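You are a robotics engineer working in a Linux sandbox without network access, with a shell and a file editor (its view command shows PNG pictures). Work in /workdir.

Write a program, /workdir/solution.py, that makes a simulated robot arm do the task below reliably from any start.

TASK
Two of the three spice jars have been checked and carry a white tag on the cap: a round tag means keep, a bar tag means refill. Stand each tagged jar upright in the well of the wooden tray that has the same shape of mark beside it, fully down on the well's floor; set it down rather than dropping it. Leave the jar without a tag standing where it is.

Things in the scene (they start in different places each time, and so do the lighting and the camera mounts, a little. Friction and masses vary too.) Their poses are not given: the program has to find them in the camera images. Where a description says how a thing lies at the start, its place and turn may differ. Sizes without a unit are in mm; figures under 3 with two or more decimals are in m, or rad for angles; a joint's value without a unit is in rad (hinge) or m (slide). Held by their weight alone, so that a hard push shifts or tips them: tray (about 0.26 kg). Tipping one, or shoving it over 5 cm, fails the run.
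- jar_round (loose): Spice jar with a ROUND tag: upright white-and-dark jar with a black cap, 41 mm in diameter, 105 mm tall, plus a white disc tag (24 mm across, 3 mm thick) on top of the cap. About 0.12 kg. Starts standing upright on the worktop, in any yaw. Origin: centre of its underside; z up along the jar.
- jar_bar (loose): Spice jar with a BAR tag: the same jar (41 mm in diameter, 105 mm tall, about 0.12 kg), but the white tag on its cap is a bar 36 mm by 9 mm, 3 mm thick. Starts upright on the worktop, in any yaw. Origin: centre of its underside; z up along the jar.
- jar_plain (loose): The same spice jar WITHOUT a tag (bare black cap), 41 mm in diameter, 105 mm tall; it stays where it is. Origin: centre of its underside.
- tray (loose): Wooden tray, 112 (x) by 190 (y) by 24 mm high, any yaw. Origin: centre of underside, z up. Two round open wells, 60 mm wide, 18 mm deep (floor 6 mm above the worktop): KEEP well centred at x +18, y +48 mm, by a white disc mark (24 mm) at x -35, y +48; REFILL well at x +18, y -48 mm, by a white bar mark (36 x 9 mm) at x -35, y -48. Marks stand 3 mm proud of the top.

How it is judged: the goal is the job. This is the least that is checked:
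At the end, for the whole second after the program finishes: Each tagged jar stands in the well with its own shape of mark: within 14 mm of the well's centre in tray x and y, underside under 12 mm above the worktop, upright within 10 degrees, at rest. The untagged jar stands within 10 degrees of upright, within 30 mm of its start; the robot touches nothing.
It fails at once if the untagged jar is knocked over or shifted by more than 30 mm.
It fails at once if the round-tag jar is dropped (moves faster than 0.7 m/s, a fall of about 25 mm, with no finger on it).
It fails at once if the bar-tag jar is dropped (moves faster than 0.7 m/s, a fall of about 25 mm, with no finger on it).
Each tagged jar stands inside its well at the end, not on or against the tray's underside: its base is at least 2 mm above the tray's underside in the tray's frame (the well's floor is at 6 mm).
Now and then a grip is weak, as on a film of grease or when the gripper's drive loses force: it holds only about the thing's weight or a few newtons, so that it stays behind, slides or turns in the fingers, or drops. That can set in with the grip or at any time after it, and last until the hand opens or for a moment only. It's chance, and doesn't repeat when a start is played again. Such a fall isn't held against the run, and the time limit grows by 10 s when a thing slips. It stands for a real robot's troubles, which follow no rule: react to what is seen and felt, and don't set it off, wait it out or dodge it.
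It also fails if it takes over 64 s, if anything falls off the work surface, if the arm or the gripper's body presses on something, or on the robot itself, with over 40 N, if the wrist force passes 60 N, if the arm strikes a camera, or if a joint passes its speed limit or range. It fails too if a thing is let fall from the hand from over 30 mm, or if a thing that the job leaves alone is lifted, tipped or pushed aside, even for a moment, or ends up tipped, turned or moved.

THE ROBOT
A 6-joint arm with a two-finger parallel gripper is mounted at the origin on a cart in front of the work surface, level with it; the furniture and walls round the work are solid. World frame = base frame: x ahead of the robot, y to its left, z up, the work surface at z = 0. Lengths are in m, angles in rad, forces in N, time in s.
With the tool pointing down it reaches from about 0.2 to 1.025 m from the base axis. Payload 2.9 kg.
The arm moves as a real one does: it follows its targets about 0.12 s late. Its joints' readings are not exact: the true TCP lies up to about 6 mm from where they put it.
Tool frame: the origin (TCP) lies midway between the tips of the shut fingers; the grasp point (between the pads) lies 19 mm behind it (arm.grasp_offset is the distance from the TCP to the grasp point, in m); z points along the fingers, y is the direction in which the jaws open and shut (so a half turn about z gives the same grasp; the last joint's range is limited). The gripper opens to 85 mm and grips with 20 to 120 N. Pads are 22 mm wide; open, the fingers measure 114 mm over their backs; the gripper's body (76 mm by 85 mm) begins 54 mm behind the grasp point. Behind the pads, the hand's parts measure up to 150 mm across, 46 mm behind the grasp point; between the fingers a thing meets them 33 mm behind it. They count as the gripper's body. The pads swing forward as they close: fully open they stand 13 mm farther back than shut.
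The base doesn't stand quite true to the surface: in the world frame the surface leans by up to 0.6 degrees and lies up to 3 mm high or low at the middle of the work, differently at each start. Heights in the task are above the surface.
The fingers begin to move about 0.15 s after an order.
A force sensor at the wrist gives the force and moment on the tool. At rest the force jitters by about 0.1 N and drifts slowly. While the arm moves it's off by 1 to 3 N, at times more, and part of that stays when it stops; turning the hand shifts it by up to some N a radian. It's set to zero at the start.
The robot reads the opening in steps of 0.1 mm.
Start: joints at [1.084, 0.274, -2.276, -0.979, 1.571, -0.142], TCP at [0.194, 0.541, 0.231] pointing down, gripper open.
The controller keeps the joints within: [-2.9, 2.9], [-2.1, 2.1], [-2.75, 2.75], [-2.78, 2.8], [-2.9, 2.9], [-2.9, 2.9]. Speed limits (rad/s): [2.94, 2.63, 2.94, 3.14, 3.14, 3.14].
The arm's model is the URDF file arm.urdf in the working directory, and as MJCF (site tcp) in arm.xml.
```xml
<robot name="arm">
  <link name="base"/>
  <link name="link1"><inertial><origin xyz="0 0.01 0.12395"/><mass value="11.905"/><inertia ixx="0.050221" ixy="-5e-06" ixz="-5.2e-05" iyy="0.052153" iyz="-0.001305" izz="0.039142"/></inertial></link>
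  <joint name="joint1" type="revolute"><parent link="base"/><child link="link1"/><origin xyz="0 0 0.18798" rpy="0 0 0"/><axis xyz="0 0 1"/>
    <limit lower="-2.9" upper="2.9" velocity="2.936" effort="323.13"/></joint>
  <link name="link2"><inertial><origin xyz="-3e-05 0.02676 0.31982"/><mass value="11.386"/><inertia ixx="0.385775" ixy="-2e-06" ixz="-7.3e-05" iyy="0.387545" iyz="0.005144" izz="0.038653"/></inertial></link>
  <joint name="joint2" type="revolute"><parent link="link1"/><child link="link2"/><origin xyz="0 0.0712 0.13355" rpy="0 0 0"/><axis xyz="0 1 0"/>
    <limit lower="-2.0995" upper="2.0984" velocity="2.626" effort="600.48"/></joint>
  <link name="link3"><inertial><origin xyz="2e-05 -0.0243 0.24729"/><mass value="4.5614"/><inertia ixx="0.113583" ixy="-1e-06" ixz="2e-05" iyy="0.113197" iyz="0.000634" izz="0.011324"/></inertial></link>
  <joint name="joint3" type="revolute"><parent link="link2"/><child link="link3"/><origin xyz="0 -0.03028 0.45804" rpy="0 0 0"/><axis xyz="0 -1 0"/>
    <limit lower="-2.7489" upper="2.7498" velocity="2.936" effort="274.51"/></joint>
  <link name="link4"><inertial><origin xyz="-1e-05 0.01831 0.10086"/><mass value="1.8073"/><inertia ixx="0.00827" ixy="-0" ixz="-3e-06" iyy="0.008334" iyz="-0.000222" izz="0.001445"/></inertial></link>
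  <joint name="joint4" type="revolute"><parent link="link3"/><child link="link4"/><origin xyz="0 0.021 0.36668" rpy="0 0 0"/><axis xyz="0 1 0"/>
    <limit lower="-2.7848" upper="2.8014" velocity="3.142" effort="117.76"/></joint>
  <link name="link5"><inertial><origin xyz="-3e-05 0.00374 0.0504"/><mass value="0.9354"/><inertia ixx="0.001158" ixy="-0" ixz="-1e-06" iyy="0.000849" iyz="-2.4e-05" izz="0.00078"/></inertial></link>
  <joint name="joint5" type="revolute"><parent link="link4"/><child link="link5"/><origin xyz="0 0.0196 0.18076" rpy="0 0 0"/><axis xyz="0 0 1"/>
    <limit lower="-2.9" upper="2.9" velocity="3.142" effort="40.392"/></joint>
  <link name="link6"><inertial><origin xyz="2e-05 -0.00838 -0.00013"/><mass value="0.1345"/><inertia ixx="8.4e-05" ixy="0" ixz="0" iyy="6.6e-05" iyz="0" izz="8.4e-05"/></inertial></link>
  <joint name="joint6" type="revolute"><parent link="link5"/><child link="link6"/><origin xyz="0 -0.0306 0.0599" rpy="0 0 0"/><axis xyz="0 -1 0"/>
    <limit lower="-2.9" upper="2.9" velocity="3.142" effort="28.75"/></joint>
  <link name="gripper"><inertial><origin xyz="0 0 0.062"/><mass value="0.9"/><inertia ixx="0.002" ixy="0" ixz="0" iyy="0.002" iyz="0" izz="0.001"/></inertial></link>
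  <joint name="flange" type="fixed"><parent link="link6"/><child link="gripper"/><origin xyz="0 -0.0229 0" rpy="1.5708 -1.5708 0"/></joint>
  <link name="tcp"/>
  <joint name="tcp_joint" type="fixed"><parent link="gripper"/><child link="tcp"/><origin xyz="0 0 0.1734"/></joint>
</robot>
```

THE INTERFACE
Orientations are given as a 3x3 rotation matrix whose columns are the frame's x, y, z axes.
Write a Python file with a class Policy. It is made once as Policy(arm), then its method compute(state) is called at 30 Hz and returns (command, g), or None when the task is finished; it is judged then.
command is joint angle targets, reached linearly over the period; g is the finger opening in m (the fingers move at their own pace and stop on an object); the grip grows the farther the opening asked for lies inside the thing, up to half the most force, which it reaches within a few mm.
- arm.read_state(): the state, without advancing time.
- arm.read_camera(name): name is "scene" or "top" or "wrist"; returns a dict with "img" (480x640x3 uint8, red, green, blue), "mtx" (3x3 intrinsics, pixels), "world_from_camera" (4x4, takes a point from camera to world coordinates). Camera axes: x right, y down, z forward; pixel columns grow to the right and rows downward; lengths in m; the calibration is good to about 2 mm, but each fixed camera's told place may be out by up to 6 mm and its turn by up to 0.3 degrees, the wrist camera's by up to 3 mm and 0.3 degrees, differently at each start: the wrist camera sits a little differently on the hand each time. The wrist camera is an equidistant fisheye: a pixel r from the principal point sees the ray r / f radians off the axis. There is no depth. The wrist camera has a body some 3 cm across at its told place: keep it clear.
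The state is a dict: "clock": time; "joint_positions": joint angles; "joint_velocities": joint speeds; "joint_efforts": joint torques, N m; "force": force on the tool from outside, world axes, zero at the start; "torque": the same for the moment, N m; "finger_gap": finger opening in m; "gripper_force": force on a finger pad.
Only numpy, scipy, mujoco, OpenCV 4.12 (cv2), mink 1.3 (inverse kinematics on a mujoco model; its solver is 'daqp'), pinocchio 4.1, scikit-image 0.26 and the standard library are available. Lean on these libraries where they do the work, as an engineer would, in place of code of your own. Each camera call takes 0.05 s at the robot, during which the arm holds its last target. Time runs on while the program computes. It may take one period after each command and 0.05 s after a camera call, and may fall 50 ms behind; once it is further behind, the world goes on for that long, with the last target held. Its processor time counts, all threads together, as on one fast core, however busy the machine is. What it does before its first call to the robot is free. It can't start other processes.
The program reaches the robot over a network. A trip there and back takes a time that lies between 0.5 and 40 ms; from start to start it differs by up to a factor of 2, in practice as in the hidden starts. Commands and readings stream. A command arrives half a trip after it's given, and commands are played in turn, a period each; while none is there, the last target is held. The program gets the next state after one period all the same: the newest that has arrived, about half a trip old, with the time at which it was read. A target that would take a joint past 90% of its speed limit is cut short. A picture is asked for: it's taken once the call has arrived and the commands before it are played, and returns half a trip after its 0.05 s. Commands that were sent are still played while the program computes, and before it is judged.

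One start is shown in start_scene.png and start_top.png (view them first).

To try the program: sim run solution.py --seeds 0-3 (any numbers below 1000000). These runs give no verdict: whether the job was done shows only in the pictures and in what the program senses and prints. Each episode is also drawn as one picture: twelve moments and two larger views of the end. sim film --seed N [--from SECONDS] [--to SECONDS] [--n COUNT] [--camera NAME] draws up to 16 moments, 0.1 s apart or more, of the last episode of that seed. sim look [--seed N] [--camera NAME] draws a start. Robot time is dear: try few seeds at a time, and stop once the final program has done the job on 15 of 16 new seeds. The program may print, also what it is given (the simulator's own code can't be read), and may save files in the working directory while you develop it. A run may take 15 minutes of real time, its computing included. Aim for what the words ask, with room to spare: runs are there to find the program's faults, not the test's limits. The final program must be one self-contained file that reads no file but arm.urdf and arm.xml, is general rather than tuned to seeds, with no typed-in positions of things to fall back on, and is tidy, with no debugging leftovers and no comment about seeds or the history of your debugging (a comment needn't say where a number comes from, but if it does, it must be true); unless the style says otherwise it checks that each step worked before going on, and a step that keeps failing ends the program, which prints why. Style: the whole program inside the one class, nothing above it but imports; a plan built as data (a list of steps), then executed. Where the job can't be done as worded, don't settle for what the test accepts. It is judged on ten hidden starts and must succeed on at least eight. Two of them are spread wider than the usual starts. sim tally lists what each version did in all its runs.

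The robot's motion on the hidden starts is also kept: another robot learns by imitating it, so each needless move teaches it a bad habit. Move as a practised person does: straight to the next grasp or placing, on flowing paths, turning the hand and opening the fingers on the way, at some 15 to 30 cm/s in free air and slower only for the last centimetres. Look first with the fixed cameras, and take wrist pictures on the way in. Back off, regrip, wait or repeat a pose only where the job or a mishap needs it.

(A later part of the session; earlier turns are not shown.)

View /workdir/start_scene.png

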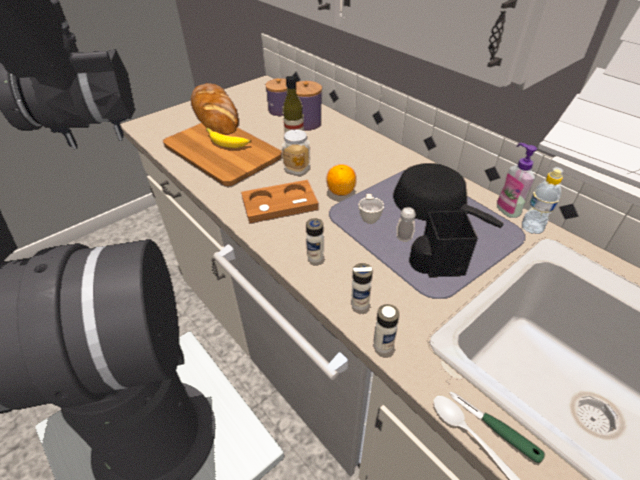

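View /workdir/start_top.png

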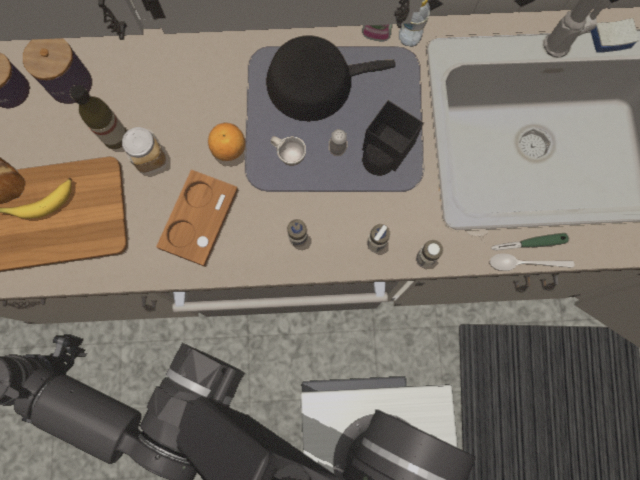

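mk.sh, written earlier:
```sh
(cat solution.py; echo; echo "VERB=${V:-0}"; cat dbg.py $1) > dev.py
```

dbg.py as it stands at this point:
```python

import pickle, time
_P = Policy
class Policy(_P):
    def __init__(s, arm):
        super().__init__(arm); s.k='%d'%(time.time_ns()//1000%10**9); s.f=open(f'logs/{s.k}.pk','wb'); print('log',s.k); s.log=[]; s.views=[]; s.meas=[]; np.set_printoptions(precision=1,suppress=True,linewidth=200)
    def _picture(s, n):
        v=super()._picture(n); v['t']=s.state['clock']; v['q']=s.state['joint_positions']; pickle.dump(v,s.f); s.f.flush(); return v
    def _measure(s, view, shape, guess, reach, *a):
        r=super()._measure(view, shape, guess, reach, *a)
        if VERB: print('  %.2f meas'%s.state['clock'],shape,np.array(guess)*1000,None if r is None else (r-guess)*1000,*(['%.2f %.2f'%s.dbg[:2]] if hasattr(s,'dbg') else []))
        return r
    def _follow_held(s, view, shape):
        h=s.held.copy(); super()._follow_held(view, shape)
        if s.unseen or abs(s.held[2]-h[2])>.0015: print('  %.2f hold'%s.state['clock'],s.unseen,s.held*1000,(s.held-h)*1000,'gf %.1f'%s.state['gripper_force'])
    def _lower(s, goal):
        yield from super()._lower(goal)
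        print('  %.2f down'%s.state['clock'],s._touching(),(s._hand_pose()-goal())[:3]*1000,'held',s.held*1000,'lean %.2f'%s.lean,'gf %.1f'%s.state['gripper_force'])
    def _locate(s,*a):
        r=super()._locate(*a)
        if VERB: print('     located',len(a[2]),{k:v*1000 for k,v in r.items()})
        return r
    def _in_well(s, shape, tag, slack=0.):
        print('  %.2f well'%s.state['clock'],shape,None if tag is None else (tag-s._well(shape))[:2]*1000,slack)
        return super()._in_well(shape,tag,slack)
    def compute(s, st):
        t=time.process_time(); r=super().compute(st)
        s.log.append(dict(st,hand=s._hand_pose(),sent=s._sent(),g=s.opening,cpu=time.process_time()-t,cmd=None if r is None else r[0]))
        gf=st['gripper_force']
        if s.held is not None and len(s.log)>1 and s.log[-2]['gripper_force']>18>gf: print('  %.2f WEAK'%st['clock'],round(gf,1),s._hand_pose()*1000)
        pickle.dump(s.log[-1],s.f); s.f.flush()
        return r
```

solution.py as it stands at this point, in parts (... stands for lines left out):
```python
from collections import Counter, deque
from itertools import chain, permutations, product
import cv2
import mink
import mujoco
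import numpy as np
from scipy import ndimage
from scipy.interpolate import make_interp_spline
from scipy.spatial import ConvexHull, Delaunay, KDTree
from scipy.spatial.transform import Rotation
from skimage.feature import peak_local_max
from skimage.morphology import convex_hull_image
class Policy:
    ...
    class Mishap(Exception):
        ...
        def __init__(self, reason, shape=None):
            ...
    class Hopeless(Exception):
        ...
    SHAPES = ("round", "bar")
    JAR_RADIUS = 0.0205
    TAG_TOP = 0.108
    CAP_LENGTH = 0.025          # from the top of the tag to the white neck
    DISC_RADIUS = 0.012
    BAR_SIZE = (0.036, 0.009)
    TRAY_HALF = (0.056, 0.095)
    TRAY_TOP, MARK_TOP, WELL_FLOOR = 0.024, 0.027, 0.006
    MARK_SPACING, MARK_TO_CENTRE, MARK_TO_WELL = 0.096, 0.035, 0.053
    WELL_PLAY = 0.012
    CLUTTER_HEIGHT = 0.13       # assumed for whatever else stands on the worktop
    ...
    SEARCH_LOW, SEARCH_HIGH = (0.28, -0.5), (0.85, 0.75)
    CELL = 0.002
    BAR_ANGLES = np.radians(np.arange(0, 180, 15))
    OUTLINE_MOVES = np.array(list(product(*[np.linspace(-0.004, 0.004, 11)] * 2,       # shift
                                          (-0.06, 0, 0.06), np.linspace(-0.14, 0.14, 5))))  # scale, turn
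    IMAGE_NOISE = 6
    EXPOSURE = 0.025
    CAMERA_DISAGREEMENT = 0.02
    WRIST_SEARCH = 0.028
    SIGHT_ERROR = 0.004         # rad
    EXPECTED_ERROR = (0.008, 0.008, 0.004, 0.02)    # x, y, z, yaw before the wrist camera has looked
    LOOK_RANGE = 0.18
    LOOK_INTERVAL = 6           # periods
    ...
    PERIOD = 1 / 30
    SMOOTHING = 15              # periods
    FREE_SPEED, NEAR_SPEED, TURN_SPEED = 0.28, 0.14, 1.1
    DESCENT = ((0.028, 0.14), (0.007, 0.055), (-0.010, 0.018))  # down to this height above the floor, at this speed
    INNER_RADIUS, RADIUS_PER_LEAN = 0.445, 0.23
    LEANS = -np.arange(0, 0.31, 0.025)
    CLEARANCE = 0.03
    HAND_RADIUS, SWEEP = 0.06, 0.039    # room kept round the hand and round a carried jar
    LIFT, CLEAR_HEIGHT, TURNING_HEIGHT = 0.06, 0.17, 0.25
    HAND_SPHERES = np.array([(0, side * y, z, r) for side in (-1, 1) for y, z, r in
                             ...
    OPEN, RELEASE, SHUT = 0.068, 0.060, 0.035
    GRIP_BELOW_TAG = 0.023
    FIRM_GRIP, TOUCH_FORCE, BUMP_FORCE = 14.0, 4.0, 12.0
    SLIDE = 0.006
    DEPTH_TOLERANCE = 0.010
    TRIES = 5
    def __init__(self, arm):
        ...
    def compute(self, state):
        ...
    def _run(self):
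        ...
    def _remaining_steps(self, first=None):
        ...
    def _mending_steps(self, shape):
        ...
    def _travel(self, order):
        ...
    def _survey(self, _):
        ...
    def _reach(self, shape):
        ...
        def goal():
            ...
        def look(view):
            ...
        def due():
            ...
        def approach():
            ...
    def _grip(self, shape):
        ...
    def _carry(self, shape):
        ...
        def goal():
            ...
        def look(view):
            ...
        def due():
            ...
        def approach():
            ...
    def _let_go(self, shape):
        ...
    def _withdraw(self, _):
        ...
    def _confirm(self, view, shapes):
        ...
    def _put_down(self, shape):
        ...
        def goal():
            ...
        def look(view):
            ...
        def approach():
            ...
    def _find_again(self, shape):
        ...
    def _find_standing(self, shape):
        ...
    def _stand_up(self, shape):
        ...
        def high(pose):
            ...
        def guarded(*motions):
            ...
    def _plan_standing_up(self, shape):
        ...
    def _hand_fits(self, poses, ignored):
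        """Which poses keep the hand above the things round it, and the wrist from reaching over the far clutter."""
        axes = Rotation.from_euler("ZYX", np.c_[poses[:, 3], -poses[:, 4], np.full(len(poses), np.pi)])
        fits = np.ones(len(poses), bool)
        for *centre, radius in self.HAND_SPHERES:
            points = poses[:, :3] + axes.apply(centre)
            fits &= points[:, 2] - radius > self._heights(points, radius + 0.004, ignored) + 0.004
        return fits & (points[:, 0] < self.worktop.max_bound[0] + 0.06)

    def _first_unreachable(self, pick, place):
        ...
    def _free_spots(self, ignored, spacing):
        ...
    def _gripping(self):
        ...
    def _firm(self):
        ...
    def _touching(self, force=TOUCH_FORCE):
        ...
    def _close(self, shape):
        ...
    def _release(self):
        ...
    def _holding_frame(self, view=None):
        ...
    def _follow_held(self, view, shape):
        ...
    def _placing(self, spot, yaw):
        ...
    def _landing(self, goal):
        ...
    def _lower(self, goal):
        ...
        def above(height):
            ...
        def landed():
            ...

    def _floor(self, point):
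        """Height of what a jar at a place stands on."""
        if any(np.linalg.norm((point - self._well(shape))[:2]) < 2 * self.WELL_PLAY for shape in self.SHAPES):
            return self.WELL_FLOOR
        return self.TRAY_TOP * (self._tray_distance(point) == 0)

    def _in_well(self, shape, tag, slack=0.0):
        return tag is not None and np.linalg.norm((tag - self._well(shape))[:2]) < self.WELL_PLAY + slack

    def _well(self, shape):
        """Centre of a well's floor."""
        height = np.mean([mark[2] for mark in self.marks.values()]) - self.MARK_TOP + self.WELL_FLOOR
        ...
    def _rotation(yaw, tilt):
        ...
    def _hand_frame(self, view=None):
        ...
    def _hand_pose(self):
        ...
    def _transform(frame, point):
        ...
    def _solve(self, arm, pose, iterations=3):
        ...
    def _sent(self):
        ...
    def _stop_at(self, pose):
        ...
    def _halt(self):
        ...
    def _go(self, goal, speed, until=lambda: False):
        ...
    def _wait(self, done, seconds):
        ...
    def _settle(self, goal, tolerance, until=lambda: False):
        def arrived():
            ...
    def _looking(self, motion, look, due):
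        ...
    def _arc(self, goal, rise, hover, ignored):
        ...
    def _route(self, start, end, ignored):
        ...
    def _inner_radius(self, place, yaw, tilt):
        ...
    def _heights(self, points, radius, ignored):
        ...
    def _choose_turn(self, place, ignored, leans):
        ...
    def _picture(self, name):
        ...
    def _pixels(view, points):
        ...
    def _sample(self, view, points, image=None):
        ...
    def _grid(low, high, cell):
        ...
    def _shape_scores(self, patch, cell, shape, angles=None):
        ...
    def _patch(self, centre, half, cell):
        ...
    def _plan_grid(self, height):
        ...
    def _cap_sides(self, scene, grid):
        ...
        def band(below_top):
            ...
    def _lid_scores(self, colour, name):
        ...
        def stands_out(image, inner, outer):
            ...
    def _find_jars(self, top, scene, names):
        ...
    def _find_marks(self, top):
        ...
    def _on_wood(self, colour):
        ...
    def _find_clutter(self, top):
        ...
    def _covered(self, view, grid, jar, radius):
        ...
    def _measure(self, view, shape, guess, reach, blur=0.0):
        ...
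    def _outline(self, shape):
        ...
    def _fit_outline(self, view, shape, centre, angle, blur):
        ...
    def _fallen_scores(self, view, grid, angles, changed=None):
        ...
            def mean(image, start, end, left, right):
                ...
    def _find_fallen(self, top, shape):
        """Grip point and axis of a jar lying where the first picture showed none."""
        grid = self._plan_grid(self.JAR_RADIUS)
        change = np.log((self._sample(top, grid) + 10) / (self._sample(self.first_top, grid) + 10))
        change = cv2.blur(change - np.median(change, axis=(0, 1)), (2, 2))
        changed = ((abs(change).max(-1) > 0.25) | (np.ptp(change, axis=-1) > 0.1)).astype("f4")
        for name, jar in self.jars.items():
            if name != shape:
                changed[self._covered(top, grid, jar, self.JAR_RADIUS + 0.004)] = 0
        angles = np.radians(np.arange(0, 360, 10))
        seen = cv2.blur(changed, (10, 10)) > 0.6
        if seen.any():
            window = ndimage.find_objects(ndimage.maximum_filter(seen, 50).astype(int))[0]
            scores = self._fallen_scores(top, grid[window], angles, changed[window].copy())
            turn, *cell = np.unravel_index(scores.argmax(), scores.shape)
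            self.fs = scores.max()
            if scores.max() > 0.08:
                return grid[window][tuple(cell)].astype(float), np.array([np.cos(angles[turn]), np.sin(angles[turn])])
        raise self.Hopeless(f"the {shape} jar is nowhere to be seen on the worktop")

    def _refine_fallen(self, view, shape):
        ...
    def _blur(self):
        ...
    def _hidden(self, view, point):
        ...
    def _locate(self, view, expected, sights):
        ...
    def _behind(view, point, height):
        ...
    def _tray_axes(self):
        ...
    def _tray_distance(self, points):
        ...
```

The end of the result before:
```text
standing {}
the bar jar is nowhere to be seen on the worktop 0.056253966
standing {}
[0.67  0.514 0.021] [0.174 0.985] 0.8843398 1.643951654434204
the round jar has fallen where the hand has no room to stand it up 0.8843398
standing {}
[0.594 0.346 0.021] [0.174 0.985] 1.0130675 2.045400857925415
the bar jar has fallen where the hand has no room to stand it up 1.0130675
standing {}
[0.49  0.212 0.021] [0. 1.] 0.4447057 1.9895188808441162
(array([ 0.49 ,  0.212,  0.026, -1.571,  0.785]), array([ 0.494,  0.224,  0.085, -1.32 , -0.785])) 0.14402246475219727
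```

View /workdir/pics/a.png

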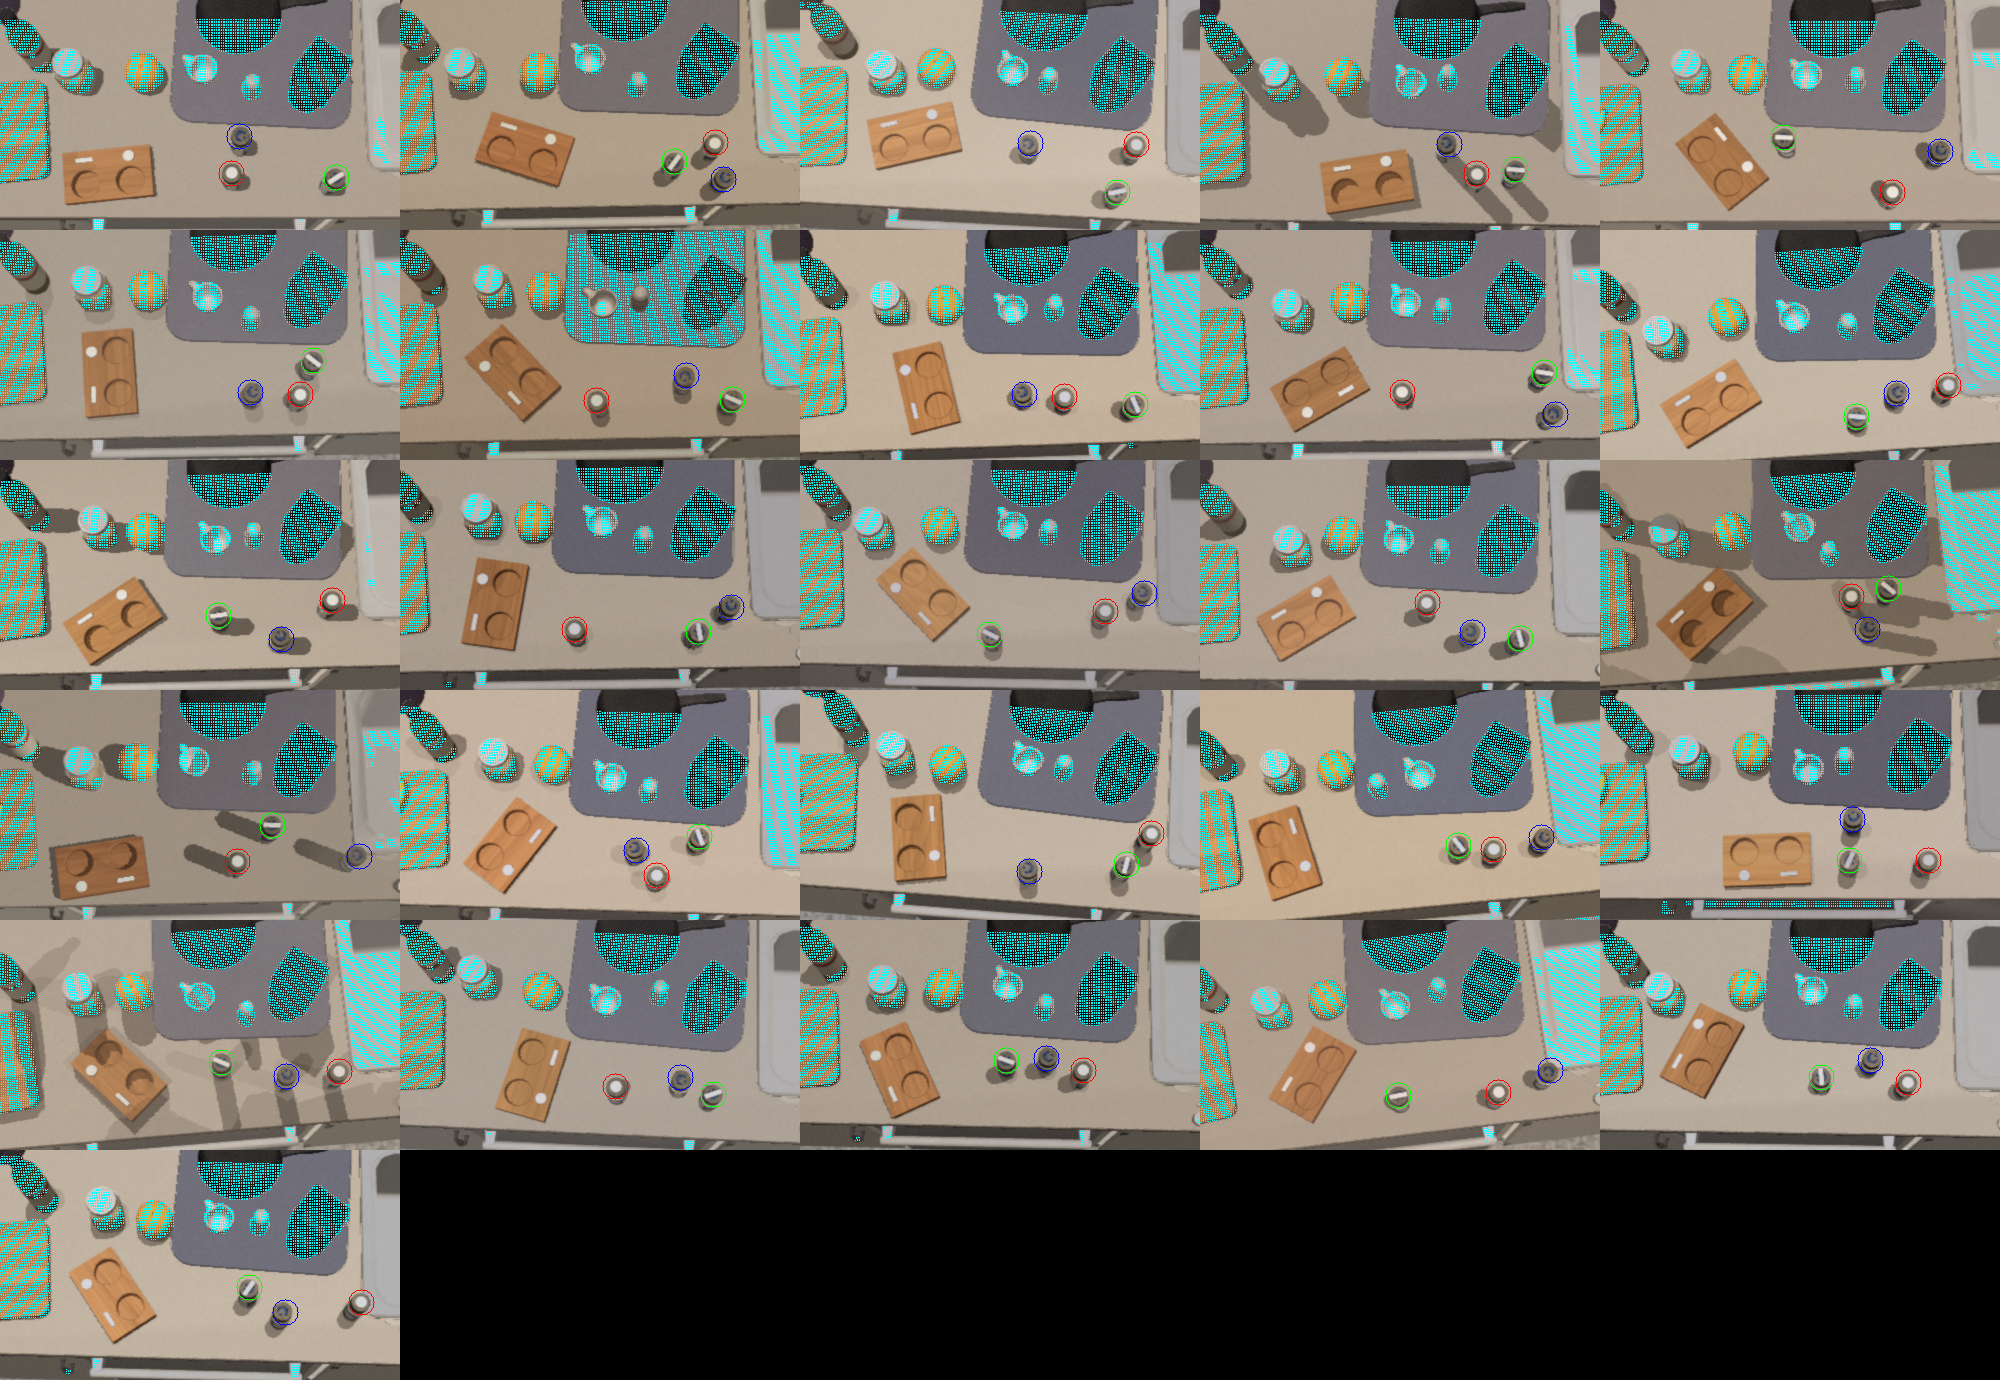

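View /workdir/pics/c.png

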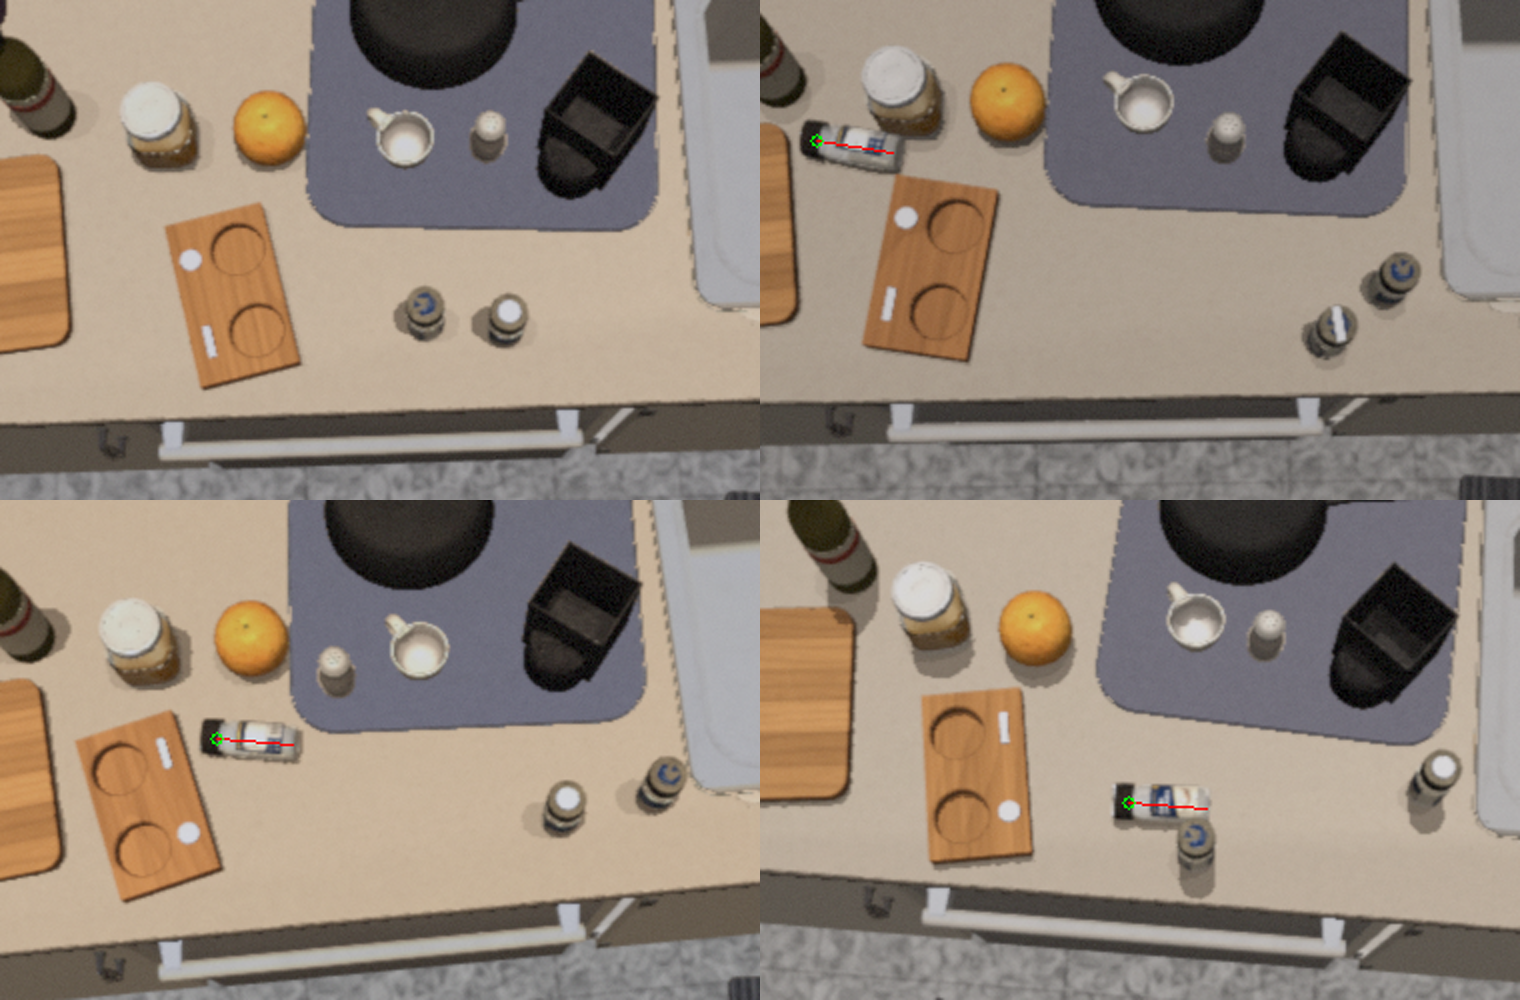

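```bash
cd /workdir; python - <<'E'
s=open('solution.py').read()
s=s.replace('''            fits &= points[:, 2] - radius > self._heights(points, radius + 0.004, ignored) + 0.004
''','''            under, beside = (self._heights(points, radius + margin, ignored) for margin in (-0.005, 0.006))
            fits &= points[:, 2] - radius > np.where(beside > self.MARK_TOP, beside, under) + 0.004
''')
s=s.replace("if scores.max() > 0.08:","if scores.max() > 0.15:")
open('solution.py','w').write(s)
s=open('dbg.py').read()
s=s.replace("    def _in_well","""    def _plan_standing_up(s,*a):
        print('  fallen',s.jars[a[0]]*1000,s.fallen_axis*100,s.fs); r=super()._plan_standing_up(*a); print('  stand plan',r[0]*1000,r[1]*1000); return r
    def _refine_fallen(s,*a):
        r=super()._refine_fallen(*a); print('  refine',r*1000,s.fs); return r
    def _in_well""").replace("s.held*1000,'lean","None if s.held is None else s.held*1000,'lean").replace(">18>gf",">45>gf")
open('dbg.py','w').write(s)
E
sh mk.sh drop.py; sim run dev.py --seeds 8,9,22,25 | grep -v -E 'printed'
```

```text
seed 8: ran (10.96 s, 1.62 s of it while the program computed)
  peaks (forces smoothed over 0.04 s; joint_speed as a share of its limit): {'wrist_N': 19.04, 'joint_speed': 0.39}
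    log 69281647
    DROP 5.0167 [513.5 188.3 155.1 827.    6.3]
    5.2 s: the grip on the bar jar gave way; trying again.
      5.18 hold 0 [  0.    0.  -16.1] [ 0.  -0.   4.8] gf 3.8
      5.18 WEAK 3.8 [522.7 232.9 153.5 890.4   5.7]
      fallen [652.  328.   20.5] [76.6 64.3] 0.6893503
    Giving up: the bar jar has fallen where the hand has no room to stand it up.
seed 9: stopped at 28.48 s: the arm or the gripper's body pressed on something with over 40 N (gripper body/arm wrist3 on jar_bar_tag_c0) (28.48 s, 2.08 s of it while the program computed)
  peaks (forces smoothed over 0.04 s; joint_speed as a share of its limit): {'wrist_N': 72.43, 'joint_speed': 0.53}
    log 69149617
    DROP 5.0167 [473.1  24.3 150.8  17.6  -3.6]
    5.2 s: the grip on the bar jar gave way; trying again.
      5.20 WEAK 0.0 [484.5  78.4 153.  105.1  -4.6]
      5.45 hold 1 [ -0.4   2.2 -21.4] [0. 0. 0.] gf 0.0
      fallen [458.  220.   20.5] [-34.2  94. ] 0.44126552
      stand plan [  458.    220.     25.5 -1221.7   610.9] [  474.    244.     85.  -1269.9  -959.9]
      refine [-10.  -5.] 0.9895273
      26.49 down True [  -1.1    0.3 2299.8] held None lean -0.96 gf 61.7
seed 22: ran (10.84 s, 1.01 s of it while the program computed)
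  peaks (forces smoothed over 0.04 s; joint_speed as a share of its limit): {'wrist_N': 19.65, 'joint_speed': 0.37}
    log 68853226
    DROP 5.2833 [536.9  92.1 223.5 138.5   5.4]
    5.5 s: the grip on the bar jar gave way; trying again.
      5.45 WEAK 2.4 [542.9 138.8 224.7 212.4  12.1]
      fallen [610.  286.   20.5] [86.6 50. ] 0.83382094
    Giving up: the bar jar has fallen where the hand has no room to stand it up.
seed 25: ran (9.72 s, 0.91 s of it while the program computed)
  peaks (forces smoothed over 0.04 s; joint_speed as a share of its limit): {'wrist_N': 17.17, 'joint_speed': 0.3}
    log 68705028
    DROP 4.4917 [501.8 195.5 145.4 365.5   6.4]
    4.7 s: the grip on the bar jar gave way; trying again.
      4.66 WEAK 2.6 [500.5 244.3 146.6 450.6   9.3]
      fallen [572.  356.   20.5] [76.6 64.3] 0.2805184
    Giving up: the bar jar has fallen where the hand has no room to stand it up.
seed 8 drawn, picture: /workdir/pics/film_54_8.png
seed 9 drawn, picture: /workdir/pics/film_54_9.png
seed 22 drawn, picture: /workdir/pics/film_54_22.png
seed 25 drawn, picture: /workdir/pics/film_54_25.png
4 run
```

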